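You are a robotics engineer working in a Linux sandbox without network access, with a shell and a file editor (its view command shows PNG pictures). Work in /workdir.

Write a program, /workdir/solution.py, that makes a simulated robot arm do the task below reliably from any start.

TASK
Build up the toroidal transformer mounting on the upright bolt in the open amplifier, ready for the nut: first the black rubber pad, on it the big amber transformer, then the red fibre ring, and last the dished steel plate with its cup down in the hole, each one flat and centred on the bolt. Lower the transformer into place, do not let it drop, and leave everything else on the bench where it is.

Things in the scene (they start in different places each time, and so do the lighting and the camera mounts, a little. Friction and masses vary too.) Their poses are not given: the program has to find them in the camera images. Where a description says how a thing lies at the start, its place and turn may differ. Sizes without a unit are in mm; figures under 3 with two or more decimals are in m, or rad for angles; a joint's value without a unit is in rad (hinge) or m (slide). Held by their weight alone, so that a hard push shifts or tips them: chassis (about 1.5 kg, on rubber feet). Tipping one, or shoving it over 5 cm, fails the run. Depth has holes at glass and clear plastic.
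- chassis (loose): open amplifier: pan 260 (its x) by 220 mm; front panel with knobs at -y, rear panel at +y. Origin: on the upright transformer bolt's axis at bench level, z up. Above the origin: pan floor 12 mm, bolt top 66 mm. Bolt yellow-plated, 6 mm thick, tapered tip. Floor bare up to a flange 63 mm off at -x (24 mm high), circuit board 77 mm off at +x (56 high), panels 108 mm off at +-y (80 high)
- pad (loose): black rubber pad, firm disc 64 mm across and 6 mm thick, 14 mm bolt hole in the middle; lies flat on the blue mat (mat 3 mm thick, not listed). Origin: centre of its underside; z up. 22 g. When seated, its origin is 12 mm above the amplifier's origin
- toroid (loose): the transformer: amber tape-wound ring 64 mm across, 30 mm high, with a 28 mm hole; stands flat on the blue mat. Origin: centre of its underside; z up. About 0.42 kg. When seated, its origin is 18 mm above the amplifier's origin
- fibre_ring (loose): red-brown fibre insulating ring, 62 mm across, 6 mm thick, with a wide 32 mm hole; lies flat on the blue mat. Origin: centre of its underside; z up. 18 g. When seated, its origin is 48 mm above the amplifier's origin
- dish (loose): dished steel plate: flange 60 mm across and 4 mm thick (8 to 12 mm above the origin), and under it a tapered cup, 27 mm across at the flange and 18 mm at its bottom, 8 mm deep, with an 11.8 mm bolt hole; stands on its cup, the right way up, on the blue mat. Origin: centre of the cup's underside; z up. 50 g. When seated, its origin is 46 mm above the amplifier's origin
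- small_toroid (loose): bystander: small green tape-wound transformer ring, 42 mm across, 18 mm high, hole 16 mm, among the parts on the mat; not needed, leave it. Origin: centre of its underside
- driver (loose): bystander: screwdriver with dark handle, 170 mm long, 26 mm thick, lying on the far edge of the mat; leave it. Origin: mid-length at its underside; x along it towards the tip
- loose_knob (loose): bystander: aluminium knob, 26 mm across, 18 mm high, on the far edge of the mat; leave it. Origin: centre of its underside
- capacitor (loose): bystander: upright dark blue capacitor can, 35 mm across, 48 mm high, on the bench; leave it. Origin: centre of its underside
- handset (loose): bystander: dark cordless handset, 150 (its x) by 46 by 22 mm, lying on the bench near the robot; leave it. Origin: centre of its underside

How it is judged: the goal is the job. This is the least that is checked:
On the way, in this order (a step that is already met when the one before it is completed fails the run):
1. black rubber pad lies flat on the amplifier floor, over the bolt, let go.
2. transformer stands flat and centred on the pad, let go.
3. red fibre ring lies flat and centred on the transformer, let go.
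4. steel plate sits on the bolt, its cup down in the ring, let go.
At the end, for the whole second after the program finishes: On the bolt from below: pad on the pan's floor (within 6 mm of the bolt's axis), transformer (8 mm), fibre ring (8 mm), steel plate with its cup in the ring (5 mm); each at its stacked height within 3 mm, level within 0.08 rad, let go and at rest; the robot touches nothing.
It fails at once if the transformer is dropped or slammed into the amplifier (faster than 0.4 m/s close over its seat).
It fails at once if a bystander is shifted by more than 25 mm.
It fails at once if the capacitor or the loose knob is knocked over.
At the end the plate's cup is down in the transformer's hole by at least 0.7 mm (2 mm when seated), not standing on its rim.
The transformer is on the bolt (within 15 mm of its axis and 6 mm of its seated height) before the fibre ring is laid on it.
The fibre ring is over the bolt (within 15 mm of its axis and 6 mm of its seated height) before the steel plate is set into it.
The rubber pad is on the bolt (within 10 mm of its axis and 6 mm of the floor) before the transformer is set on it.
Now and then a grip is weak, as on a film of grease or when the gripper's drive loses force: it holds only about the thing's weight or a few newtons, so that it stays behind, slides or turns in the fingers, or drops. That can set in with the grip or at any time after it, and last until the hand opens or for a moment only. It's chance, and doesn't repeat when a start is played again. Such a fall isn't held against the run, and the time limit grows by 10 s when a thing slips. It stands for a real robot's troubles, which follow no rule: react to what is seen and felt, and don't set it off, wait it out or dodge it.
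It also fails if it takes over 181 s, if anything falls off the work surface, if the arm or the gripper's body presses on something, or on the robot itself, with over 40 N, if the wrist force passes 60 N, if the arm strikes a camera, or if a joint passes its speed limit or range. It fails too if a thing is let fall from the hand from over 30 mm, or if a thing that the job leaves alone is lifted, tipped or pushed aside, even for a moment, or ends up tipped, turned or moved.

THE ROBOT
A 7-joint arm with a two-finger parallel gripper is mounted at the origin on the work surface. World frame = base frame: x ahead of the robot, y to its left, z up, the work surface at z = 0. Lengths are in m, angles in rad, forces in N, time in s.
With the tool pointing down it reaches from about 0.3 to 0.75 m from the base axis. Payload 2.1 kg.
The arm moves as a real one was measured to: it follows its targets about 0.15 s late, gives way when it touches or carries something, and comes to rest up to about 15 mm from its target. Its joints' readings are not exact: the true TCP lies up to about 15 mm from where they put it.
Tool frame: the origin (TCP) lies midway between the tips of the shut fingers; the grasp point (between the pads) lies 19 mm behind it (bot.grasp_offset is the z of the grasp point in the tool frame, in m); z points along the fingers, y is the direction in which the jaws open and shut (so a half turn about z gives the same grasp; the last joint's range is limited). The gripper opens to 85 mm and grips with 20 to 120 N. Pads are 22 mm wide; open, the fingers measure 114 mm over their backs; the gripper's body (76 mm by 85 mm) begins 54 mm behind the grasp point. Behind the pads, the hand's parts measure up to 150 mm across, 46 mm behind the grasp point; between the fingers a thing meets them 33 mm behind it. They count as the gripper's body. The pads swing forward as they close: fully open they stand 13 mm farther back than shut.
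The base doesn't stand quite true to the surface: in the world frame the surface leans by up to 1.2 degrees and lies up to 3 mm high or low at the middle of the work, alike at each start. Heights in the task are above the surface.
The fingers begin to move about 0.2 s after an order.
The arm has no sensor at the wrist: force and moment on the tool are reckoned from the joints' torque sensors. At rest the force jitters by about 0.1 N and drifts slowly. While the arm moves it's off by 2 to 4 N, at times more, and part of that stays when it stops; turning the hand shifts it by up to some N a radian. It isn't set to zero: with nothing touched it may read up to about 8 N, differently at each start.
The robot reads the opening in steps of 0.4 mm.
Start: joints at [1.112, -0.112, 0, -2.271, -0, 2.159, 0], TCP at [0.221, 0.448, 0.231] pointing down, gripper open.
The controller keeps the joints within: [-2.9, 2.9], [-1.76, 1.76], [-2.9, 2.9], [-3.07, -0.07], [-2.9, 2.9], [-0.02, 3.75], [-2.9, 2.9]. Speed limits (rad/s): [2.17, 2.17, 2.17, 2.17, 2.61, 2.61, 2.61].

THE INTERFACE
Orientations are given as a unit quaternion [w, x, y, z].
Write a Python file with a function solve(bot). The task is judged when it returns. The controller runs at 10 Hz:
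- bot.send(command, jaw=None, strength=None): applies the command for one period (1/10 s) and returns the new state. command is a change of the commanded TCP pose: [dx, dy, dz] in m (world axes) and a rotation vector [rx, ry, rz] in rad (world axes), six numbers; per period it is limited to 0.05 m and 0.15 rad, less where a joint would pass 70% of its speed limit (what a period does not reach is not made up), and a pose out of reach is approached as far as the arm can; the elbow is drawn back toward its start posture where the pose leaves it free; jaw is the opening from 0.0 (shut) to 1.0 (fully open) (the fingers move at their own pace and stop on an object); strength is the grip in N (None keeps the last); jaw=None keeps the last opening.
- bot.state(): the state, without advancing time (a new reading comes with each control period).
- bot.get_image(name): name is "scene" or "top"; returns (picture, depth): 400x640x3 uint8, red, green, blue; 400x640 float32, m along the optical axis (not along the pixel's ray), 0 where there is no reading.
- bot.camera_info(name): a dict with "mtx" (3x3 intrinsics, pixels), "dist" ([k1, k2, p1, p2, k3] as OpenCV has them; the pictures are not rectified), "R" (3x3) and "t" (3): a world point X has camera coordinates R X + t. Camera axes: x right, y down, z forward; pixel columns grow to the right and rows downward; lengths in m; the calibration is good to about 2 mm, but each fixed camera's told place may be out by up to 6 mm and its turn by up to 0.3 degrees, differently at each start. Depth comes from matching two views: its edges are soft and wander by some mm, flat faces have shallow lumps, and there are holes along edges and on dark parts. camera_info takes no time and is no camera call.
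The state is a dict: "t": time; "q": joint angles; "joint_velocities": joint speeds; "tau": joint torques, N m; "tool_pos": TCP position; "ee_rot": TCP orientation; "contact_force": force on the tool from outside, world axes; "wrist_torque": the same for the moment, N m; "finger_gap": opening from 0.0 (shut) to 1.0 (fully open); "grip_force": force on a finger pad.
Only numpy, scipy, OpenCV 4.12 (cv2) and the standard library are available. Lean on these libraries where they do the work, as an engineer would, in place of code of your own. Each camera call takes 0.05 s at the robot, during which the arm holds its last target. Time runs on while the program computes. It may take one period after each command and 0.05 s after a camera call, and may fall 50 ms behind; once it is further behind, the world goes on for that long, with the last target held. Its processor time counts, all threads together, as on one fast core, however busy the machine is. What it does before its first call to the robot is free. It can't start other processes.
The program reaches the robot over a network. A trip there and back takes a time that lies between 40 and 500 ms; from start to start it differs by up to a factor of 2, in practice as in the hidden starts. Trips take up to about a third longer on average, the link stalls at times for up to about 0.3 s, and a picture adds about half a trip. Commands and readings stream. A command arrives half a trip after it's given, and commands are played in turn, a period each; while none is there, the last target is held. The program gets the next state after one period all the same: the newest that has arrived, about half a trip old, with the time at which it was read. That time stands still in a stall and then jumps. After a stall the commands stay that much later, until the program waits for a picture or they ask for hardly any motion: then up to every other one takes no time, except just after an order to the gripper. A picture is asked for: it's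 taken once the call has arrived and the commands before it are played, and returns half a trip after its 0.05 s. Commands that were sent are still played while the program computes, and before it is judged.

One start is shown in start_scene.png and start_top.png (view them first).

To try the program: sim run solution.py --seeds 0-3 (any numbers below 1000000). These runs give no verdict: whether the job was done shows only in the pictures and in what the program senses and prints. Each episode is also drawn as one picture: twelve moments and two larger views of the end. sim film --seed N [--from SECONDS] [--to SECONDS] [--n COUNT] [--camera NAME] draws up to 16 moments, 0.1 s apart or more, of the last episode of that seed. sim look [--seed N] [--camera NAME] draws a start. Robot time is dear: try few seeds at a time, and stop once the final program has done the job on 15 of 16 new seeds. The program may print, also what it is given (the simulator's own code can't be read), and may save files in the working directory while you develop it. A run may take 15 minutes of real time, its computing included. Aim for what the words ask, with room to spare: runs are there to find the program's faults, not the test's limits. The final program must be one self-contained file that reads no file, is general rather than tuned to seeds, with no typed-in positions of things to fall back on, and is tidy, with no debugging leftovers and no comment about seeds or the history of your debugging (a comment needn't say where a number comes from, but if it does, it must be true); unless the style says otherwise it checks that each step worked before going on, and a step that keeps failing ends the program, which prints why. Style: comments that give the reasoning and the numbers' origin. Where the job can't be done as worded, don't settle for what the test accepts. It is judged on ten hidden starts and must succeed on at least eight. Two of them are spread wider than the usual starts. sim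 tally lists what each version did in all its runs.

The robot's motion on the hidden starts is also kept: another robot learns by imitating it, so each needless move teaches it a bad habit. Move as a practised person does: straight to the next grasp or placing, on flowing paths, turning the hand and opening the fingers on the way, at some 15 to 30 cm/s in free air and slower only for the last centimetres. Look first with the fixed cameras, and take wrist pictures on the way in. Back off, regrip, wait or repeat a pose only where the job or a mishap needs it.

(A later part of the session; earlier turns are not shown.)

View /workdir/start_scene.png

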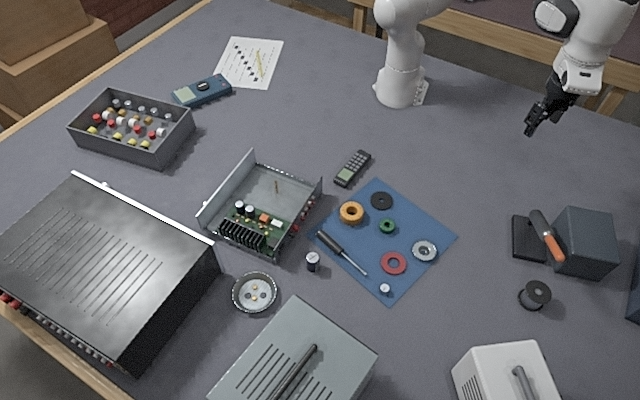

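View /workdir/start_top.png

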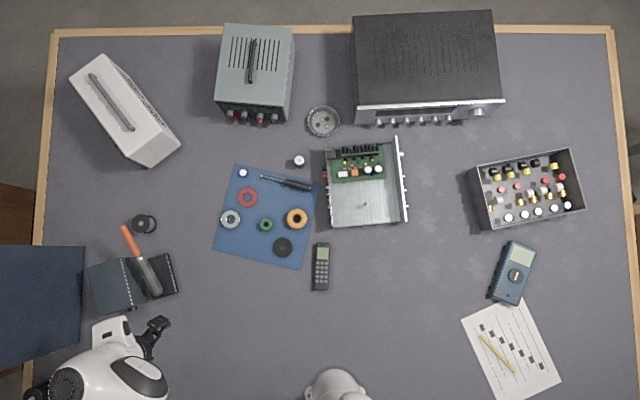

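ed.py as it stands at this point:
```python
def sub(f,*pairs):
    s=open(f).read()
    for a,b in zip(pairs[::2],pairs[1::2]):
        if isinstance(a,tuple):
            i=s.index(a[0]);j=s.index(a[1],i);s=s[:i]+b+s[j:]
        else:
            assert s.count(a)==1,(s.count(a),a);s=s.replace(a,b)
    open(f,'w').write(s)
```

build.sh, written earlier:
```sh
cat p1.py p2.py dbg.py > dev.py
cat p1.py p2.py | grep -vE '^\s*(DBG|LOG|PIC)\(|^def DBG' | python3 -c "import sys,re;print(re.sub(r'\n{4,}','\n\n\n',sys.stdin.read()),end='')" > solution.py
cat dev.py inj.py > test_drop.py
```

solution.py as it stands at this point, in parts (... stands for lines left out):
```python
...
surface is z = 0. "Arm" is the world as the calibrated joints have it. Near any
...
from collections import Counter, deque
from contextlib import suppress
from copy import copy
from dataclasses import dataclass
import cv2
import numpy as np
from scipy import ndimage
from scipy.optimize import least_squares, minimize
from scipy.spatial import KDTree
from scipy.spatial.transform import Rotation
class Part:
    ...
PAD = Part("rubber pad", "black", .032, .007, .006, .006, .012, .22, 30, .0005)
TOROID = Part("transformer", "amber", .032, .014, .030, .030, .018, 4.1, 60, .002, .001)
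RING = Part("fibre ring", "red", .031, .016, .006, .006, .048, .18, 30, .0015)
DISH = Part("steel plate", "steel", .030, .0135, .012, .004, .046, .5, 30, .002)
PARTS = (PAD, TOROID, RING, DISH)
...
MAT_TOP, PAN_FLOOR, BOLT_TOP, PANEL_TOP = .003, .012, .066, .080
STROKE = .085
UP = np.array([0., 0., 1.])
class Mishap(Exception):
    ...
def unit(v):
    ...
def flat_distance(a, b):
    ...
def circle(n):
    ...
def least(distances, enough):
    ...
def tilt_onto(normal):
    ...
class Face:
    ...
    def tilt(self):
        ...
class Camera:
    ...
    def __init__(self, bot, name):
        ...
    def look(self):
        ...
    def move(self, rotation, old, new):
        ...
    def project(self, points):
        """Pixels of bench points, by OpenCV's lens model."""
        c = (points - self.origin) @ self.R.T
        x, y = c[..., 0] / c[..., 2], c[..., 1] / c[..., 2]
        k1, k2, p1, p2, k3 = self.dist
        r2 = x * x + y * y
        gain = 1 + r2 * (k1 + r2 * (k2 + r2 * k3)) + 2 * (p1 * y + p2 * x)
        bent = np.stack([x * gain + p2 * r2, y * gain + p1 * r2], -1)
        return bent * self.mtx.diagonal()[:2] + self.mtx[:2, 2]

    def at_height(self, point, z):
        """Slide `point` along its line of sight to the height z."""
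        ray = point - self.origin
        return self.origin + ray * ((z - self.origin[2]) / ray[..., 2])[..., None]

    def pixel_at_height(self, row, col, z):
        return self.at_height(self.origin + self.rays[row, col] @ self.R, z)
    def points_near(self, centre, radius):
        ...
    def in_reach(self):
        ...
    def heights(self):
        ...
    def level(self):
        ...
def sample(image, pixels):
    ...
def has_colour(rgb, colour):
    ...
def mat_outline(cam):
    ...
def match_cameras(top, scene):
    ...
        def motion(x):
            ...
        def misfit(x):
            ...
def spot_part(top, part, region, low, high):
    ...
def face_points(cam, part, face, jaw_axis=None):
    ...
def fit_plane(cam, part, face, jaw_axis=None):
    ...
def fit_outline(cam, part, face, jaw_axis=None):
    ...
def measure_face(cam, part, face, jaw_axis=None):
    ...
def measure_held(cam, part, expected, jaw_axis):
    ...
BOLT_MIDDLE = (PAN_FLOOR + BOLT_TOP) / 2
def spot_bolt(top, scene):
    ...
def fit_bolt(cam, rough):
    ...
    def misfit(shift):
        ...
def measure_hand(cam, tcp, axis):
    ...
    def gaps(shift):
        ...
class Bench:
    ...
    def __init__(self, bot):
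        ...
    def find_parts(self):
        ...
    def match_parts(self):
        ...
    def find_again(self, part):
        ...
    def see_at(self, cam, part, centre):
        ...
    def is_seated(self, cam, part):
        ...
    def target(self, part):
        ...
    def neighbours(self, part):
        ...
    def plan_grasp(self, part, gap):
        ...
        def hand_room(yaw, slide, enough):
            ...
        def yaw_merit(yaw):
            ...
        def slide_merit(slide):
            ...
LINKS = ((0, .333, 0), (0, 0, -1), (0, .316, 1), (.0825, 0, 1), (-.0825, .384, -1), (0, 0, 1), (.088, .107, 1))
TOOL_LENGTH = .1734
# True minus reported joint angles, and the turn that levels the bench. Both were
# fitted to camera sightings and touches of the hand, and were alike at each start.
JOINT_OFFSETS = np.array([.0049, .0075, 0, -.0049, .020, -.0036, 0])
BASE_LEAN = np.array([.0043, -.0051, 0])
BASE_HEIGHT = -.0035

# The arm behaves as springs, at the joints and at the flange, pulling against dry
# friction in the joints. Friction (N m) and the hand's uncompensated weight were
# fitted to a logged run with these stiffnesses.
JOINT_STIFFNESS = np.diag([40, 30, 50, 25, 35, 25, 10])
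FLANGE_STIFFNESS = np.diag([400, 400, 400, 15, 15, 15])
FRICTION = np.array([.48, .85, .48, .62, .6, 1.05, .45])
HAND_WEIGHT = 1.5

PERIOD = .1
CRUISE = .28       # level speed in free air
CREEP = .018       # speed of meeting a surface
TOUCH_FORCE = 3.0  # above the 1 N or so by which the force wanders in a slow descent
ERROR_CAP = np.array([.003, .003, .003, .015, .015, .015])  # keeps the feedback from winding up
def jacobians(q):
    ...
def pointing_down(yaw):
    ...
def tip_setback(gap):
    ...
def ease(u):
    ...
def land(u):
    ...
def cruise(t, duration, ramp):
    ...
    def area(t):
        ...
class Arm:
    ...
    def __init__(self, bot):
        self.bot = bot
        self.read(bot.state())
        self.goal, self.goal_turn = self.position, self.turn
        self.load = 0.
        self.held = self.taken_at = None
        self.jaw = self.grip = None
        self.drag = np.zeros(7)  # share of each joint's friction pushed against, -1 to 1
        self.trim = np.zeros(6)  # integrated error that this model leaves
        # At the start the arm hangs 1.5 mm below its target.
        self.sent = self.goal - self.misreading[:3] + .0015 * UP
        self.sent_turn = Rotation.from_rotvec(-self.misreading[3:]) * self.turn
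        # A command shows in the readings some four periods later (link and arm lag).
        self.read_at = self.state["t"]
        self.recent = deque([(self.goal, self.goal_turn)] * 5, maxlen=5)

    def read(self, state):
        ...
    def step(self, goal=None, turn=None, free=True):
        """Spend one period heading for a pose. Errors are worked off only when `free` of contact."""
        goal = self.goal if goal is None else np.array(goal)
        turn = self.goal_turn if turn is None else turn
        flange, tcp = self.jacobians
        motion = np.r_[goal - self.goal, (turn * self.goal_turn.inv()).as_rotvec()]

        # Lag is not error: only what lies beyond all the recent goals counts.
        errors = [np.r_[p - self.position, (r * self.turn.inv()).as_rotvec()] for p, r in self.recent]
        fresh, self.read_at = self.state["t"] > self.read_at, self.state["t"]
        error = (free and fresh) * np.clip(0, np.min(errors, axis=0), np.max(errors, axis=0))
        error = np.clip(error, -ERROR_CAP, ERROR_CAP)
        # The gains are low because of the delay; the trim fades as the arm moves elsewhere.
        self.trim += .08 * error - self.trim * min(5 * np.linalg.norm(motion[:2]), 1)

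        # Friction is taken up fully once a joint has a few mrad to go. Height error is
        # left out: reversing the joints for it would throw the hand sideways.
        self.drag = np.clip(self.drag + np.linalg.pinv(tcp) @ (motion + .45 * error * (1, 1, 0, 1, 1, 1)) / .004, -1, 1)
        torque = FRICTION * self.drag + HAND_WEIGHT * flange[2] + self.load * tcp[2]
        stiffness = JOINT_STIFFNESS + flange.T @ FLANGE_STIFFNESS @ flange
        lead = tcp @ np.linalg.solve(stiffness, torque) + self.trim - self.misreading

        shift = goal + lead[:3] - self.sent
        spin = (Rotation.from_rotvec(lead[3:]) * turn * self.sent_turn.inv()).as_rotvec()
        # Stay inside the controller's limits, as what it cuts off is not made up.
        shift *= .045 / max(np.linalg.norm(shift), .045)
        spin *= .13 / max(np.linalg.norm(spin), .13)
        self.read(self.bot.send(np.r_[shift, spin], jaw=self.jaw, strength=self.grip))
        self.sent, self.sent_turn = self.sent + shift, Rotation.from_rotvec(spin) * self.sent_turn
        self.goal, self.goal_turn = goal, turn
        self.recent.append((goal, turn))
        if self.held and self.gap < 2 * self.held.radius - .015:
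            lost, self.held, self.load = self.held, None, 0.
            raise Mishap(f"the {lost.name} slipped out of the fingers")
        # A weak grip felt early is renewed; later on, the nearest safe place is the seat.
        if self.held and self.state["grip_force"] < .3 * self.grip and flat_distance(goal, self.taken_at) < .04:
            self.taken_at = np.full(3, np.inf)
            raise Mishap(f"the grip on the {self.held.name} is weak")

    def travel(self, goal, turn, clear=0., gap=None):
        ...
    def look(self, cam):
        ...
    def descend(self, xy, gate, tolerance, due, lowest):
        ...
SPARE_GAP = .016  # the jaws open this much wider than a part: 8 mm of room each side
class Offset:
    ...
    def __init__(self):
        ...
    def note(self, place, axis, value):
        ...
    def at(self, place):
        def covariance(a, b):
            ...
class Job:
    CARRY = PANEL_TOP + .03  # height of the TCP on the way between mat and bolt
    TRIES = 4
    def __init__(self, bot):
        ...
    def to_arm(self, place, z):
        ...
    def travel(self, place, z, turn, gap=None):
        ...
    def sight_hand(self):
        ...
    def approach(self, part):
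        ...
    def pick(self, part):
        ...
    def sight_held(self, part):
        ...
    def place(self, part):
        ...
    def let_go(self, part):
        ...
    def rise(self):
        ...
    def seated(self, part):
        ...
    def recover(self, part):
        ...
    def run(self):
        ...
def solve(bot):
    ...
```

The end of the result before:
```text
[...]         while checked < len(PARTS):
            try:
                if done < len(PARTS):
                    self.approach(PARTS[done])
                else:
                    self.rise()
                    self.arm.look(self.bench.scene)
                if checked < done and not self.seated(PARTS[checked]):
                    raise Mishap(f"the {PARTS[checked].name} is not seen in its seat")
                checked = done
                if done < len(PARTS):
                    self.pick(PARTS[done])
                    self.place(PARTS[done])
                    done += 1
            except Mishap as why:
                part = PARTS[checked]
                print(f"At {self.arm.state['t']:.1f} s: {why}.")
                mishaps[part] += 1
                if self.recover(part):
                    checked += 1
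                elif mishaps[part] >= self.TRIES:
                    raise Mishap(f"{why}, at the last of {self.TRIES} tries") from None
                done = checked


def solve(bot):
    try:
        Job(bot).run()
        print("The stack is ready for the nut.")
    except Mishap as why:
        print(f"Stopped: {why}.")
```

```bash
cd /workdir; cat > e15.py <<'E'
from ed import sub
sub('p1.py',('        """Pixels of bench points','\n    def at_height'),'''        """Pixels of bench points."""
        seen = ((points - self.origin) @ self.R.T).reshape(-1, 3)
        pixels = cv2.projectPoints(seen, np.zeros(3), np.zeros(3), self.mtx, self.dist)[0]
        return pixels.reshape(*points.shape[:-1], 2)
''')
sub('p2.py','''uncompensated weight were
# fitted to a logged run with these stiffnesses.''','''uncompensated weight were
# estimated from a logged run with these stiffnesses. Friction is set a little low,
# since too much makes the hand overshoot.''',
'''        # A command shows in the readings some four periods later (link and arm lag).
        self.read_at = self.state["t"]
''','''        self.read_at = self.state["t"]
        # A command shows in the readings some four periods later (link and arm lag).
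''')
E
python3 e15.py; sh build.sh; grep -nE 'DBG|LOG|PIC|seed|pickle' solution.py; sim run solution.py --seeds 100-107
cat > sheet.py <<'E'
import sys,glob,cv2,numpy as np,os
T=[]
for s in range(int(sys.argv[1]),int(sys.argv[2])+1):
    im=cv2.imread(max(glob.glob(f'pics/film_*_{s}.png'),key=os.path.getmtime));e=im[675:,600:]
    h=cv2.cvtColor(e,cv2.COLOR_BGR2HSV);m=((h[...,0]>9)&(h[...,0]<25)&(h[...,1]>60)).astype('f4');m[:120]=0;m[340:]=0;m[:,:185]=0;m[:,490:]=0
    y,x=np.unravel_index(cv2.blur(m,(21,21)).argmax(),m.shape)
    z=cv2.resize(e[y-30:y+26,x-28:x+28],(400,400),interpolation=cv2.INTER_CUBIC);cv2.putText(z,str(s),(5,25),0,.8,(0,255,0),2)
    d=cv2.resize(cv2.convertScaleAbs(cv2.absdiff(im[:225,:300],im[450:675,900:]),alpha=3)[50:200,55:265],(560,400));T.append(np.hstack([z,d]))
cv2.imwrite('o.png',np.vstack([np.hstack(T[i:i+2]) for i in range(0,len(T),2)]))
E
python3 sheet.py 100 107
```

View /workdir/o.png

```text
seed 100: ran (62.05 s, 0.47 s of it while the program computed)
  peaks (forces smoothed over 0.04 s; joint_speed as a share of its limit): {'wrist_N': 17.87, 'joint_speed': 0.35}
  printed:
    At 32.2 s: the grip on the fibre ring is weak.
    The stack is ready for the nut.
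seed 101: ran (52.59 s, 0.49 s of it while the program computed)
  peaks (forces smoothed over 0.04 s; joint_speed as a share of its limit): {'wrist_N': 20.07, 'joint_speed': 0.43}
  printed:
    The stack is ready for the nut.
seed 102: ran (62.12 s, 0.49 s of it while the program computed)
  peaks (forces smoothed over 0.04 s; joint_speed as a share of its limit): {'wrist_N': 11.11, 'joint_speed': 0.37}
  printed:
    At 7.1 s: the grip on the rubber pad is weak.
    The stack is ready for the nut.
seed 103: ran (77.42 s, 0.57 s of it while the program computed)
  peaks (forces smoothed over 0.04 s; joint_speed as a share of its limit): {'wrist_N': 18.84, 'joint_speed': 0.53}
  printed:
    At 9.1 s: the grip on the rubber pad is weak.
    At 61.1 s: the grip on the steel plate is weak.
    The stack is ready for the nut.
seed 104: ran (50.72 s, 0.44 s of it while the program computed)
  peaks (forces smoothed over 0.04 s; joint_speed as a share of its limit): {'wrist_N': 13.19, 'joint_speed': 0.37}
  printed:
    The stack is ready for the nut.
seed 105: ran (71.3 s, 0.59 s of it while the program computed)
  peaks (forces smoothed over 0.04 s; joint_speed as a share of its limit): {'wrist_N': 11.4, 'joint_speed': 0.38}
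  printed:
    At 47.1 s: the steel plate is not seen in its seat.
    At 55.7 s: the steel plate is not seen in its seat.
    At 59.0 s: the grip on the steel plate is weak.
    At 69.7 s: the steel plate is not seen in its seat.
    Stopped: the steel plate is not seen in its seat, at the last of 4 tries.
seed 106: ran (49.58 s, 0.49 s of it while the program computed)
  peaks (forces smoothed over 0.04 s; joint_speed as a share of its limit): {'wrist_N': 15.38, 'joint_speed': 0.49}
  printed:
    The stack is ready for the nut.
seed 107: ran (50.47 s, 0.4 s of it while the program computed)
  peaks (forces smoothed over 0.04 s; joint_speed as a share of its limit): {'wrist_N': 12.47, 'joint_speed': 0.39}
  printed:
    The stack is ready for the nut.
seed 100 drawn, picture: /workdir/pics/film_66_100.png
seed 101 drawn, picture: /workdir/pics/film_66_101.png
seed 102 drawn, picture: /workdir/pics/film_66_102.png
seed 103 drawn, picture: /workdir/pics/film_66_103.png
seed 104 drawn, picture: /workdir/pics/film_66_104.png
seed 105 drawn, picture: /workdir/pics/film_66_105.png
seed 106 drawn, picture: /workdir/pics/film_66_106.png
seed 107 drawn, picture: /workdir/pics/film_66_107.png
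8 run
```

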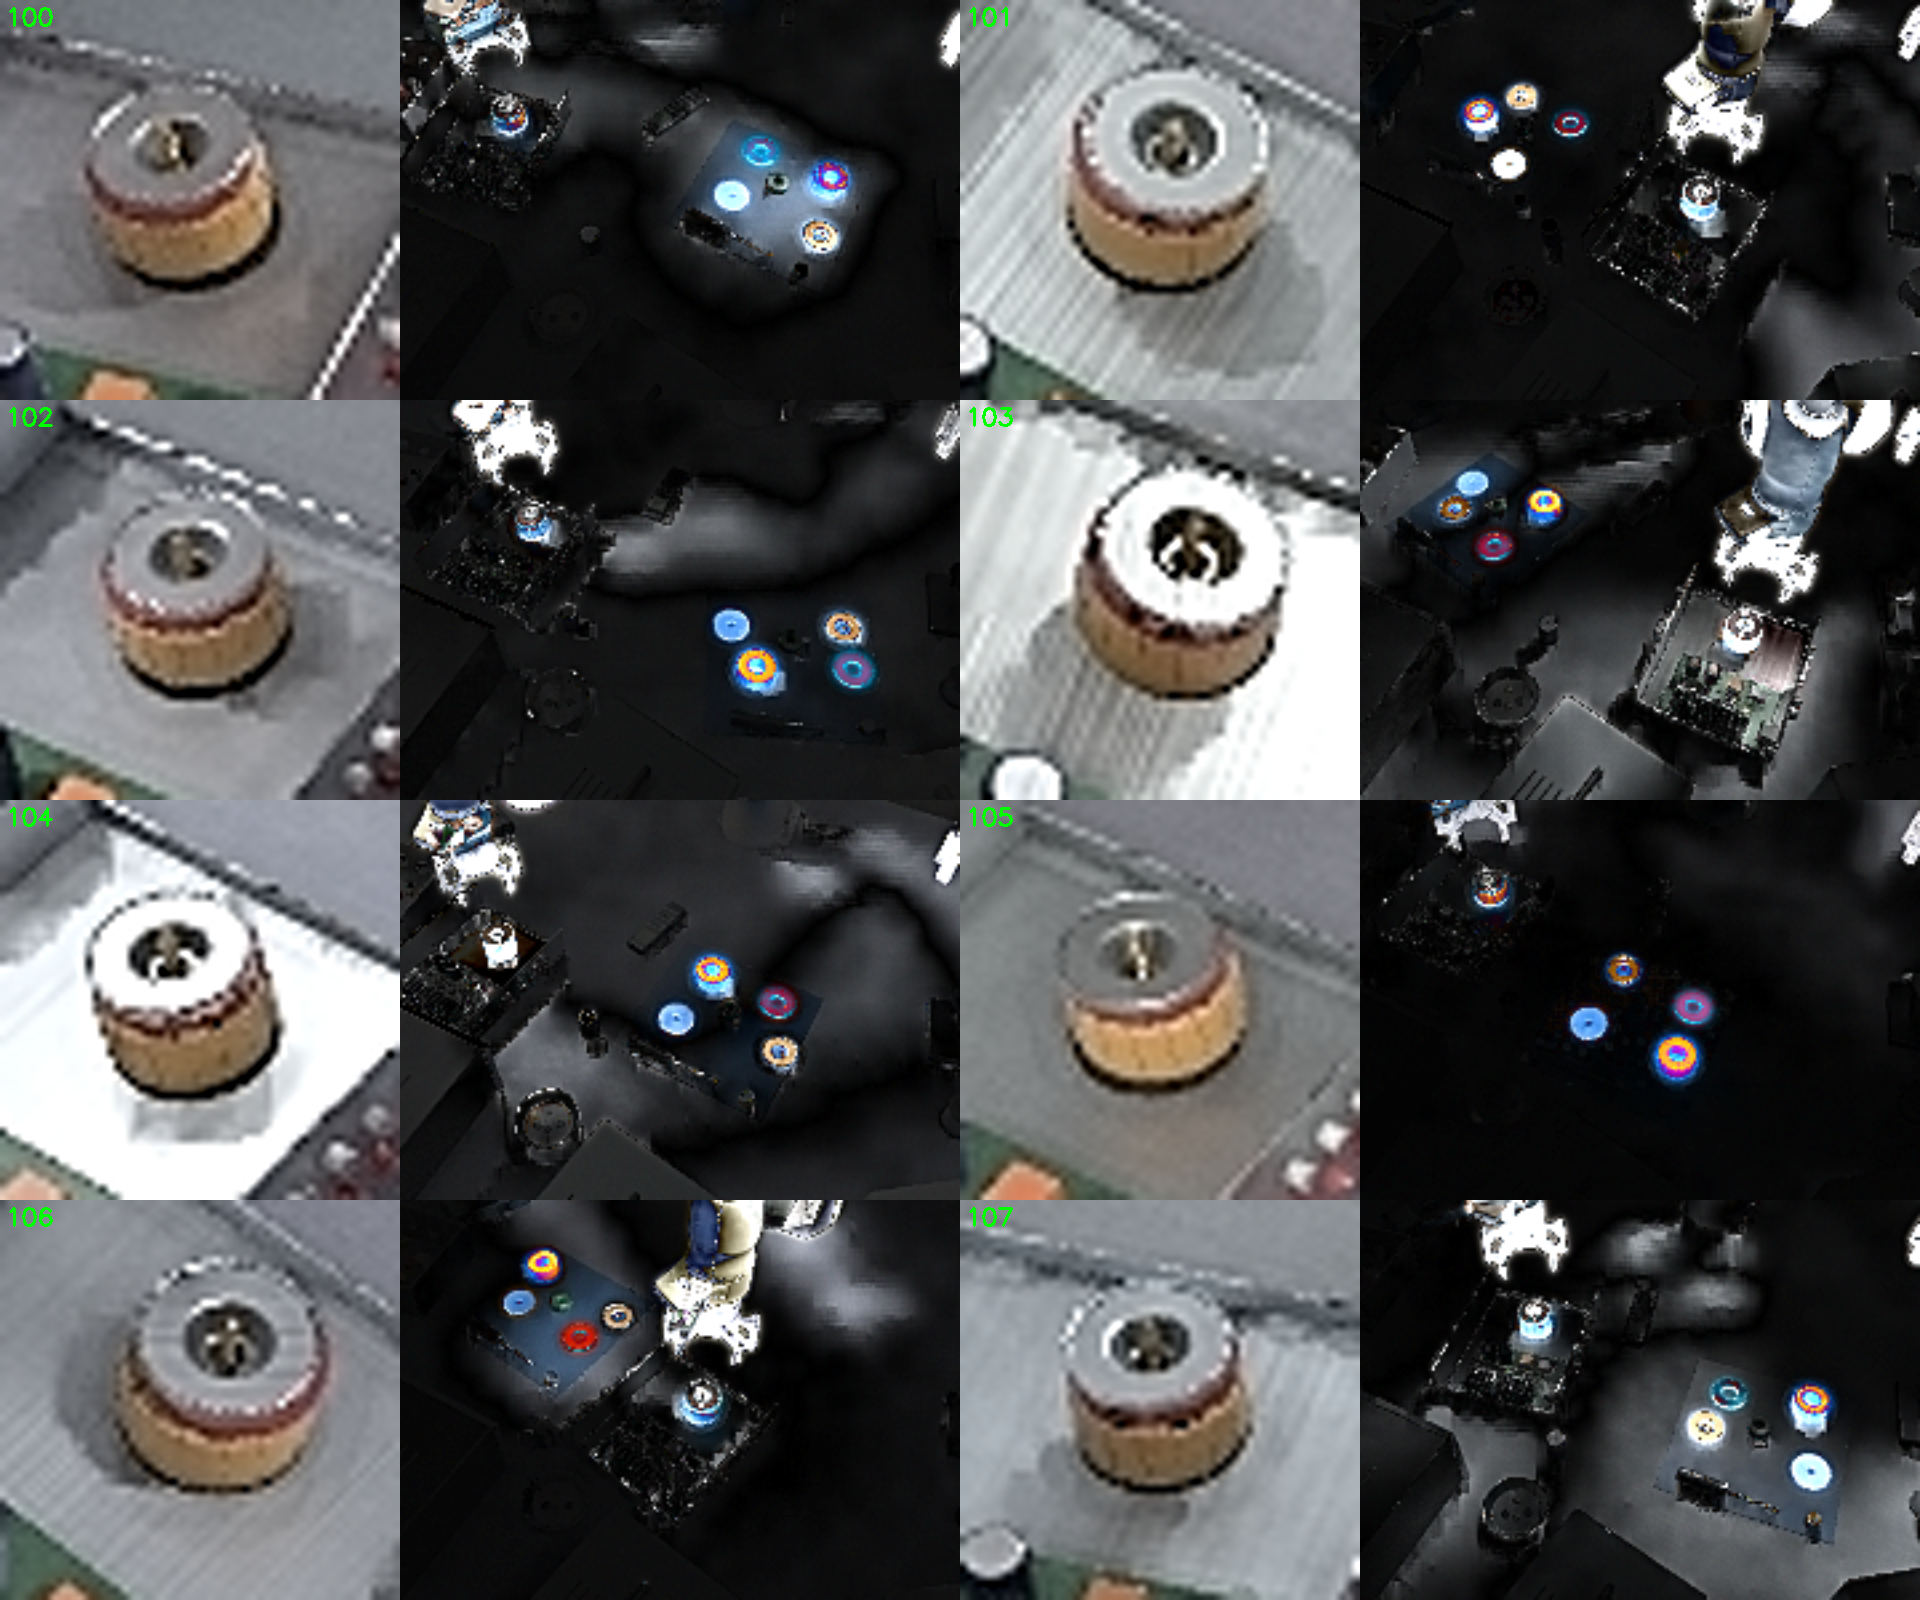

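```bash
cd /workdir; sim run dev.py --seeds 105 | grep -v '  hand'; python3 - <<'E'
import glob,pickle
for f in glob.glob('data/r*.pkl'):
    I,L,P=pickle.load(open(f,'rb'))
    print(f,[(round(l['t'],1),l['tag'][:2],round(l['grip_force'],1)) for l in L if l['tag'] in('travel','descend','look') and 55<l['finger_gap']*85<65.5 and l['grip_force']<20])
E
```

```text
seed 105: ran (76.26 s, 0.82 s of it while the program computed)
  peaks (forces smoothed over 0.04 s; joint_speed as a share of its limit): {'wrist_N': 11.37, 'joint_speed': 0.39}
  printed:
    match [ 2.6  1.2  0.8 -0.2  1.4 -0.2]
    spot 24 54.97169 10.209848 2
    bolt [ 504.4 -260.5   39. ] 0.7 -0.5
    touch rubber pad -0.6 [ 0.7 -0.6]
    grip 61.3 32.5 tips 0.9 [ 0.5 -0.8]
    held rubber pad [-1.3  2.2] -0.5 0.0
    move [-3.2 -0.9]
    down True [ 1.   0.2 -0.3] 12.4
    see scene rubber pad [0.4 1.2] 0.9 0.0 96.4
    grip 62.4 65.8 tips 8.4 [0.3 1.5]
    held transformer [0.2 2.8] -0.9 0.0
    move [-1.4  0.1]
    down True [0.4 0.9 0.2] 24.6
    see scene transformer [-0.   2.2] -1.6 0.0 100.0
    touch fibre ring -0.4 [0.8 1.7]
    grip 60.3 32.4 tips 0.5 [ 2.2 -0.2]
    held fibre ring [-0.5  4.2] 0.0 0.0
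    move [-0.4 -1. ]
    down True [0.4 1.1 0. ] 35.7
    see scene fibre ring [-2.2  0. ] -0.2 0.0 100.0
    grip 57.1 31.8 tips 5.8 [ 0.7 -0.7]
    held steel plate [-0.8 -0.8] -1.5 0.0
    move [-0.9  2. ]
    down True [0.1 0.  2.4] 45.0
    see scene steel plate [4.  5.4] -1.6 0.0 99.0
    At 47.3 s: the steel plate is not seen in its seat.
    see scene steel plate [4.  5.4] -0.8 0.0 99.0
    see scene steel plate [-0.  0.] -0.8 0.0 99.0
    grip 56.4 32.1 tips 10.1 [ 1.2 -0.7]
    held steel plate [-5.5 -4.8] -1.8 0.0
    move [7.8 8.9]
    down True [-0.7 -1.4 -1.8] 54.7
    see scene steel plate [4.6 6. ] -1.6 0.0 99.0
    At 56.8 s: the steel plate is not seen in its seat.
    see scene steel plate [4.2 6.2] -0.3 0.0 99.0
    see scene steel plate [-0.4  0.2] -0.3 0.0 99.0
    grip 56.8 30.3 tips 10.0 [ 0.8 -0.5]
    held steel plate [-4.6 -0.7] -1.7 0.0
    move [3.6 2.9]
    down True [ 0.7 -0.1  0.1] 63.3
    see scene steel plate [6.  7.4] -2.0 0.0 63.3
    At 65.7 s: the steel plate is not seen in its seat.
    see scene steel plate [6.  7.6] -2.1 0.0 61.4
    see scene steel plate [0.  0.2] -2.1 0.0 61.4
    grip 56.1 31.6 tips 9.9 [ 0.4 -1. ]
    held steel plate [-7.2 -5.9] -0.2 0.0
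    move [7.4 8. ]
    down True [ 0.  -0.1 -0.2] 72.3
    see scene steel plate [6.  7.4] -1.5 0.0 64.4
    At 74.5 s: the steel plate is not seen in its seat.
    see scene steel plate [6.  7.4] -1.5 0.0 62.4
    see scene steel plate [-0.  0.] -1.5 0.0 62.4
    Stopped: the steel plate is not seen in its seat, at the last of 4 tries.
    data/r606160.pkl 74.825
seed 105 drawn, picture: /workdir/pics/film_67_105.png
1 run
data/r382090.pkl [(34.2, 'tr', 0.0), (35.1, 'tr', 0.0), (53.8, 'tr', 0.0), (54.7, 'tr', 0.0)]
data/r201021.pkl []
data/r444376.pkl []
data/r590732.pkl []
data/r390954.pkl []
data/r167488.pkl []
data/r278326.pkl []
data/r136735.pkl []
data/r355748.pkl []
data/r240346.pkl []
data/r519728.pkl [(44.3, 'tr', 18.6), (44.4, 'tr', 1.3), (44.5, 'tr', 1.1), (45.6, 'tr', 0.0)]
data/r551754.pkl []
data/r606160.pkl []
data/r774982.pkl [(22.0, 'tr', 0.0), (69.8, 'tr', 2.2), (69.9, 'de', 1.7), (70.0, 'de', 1.1)]
data/r461102.pkl []
data/r276168.pkl [(10.6, 'tr', 0.0), (31.5, 'tr', 14.9), (32.8, 'tr', 0.0)]
```

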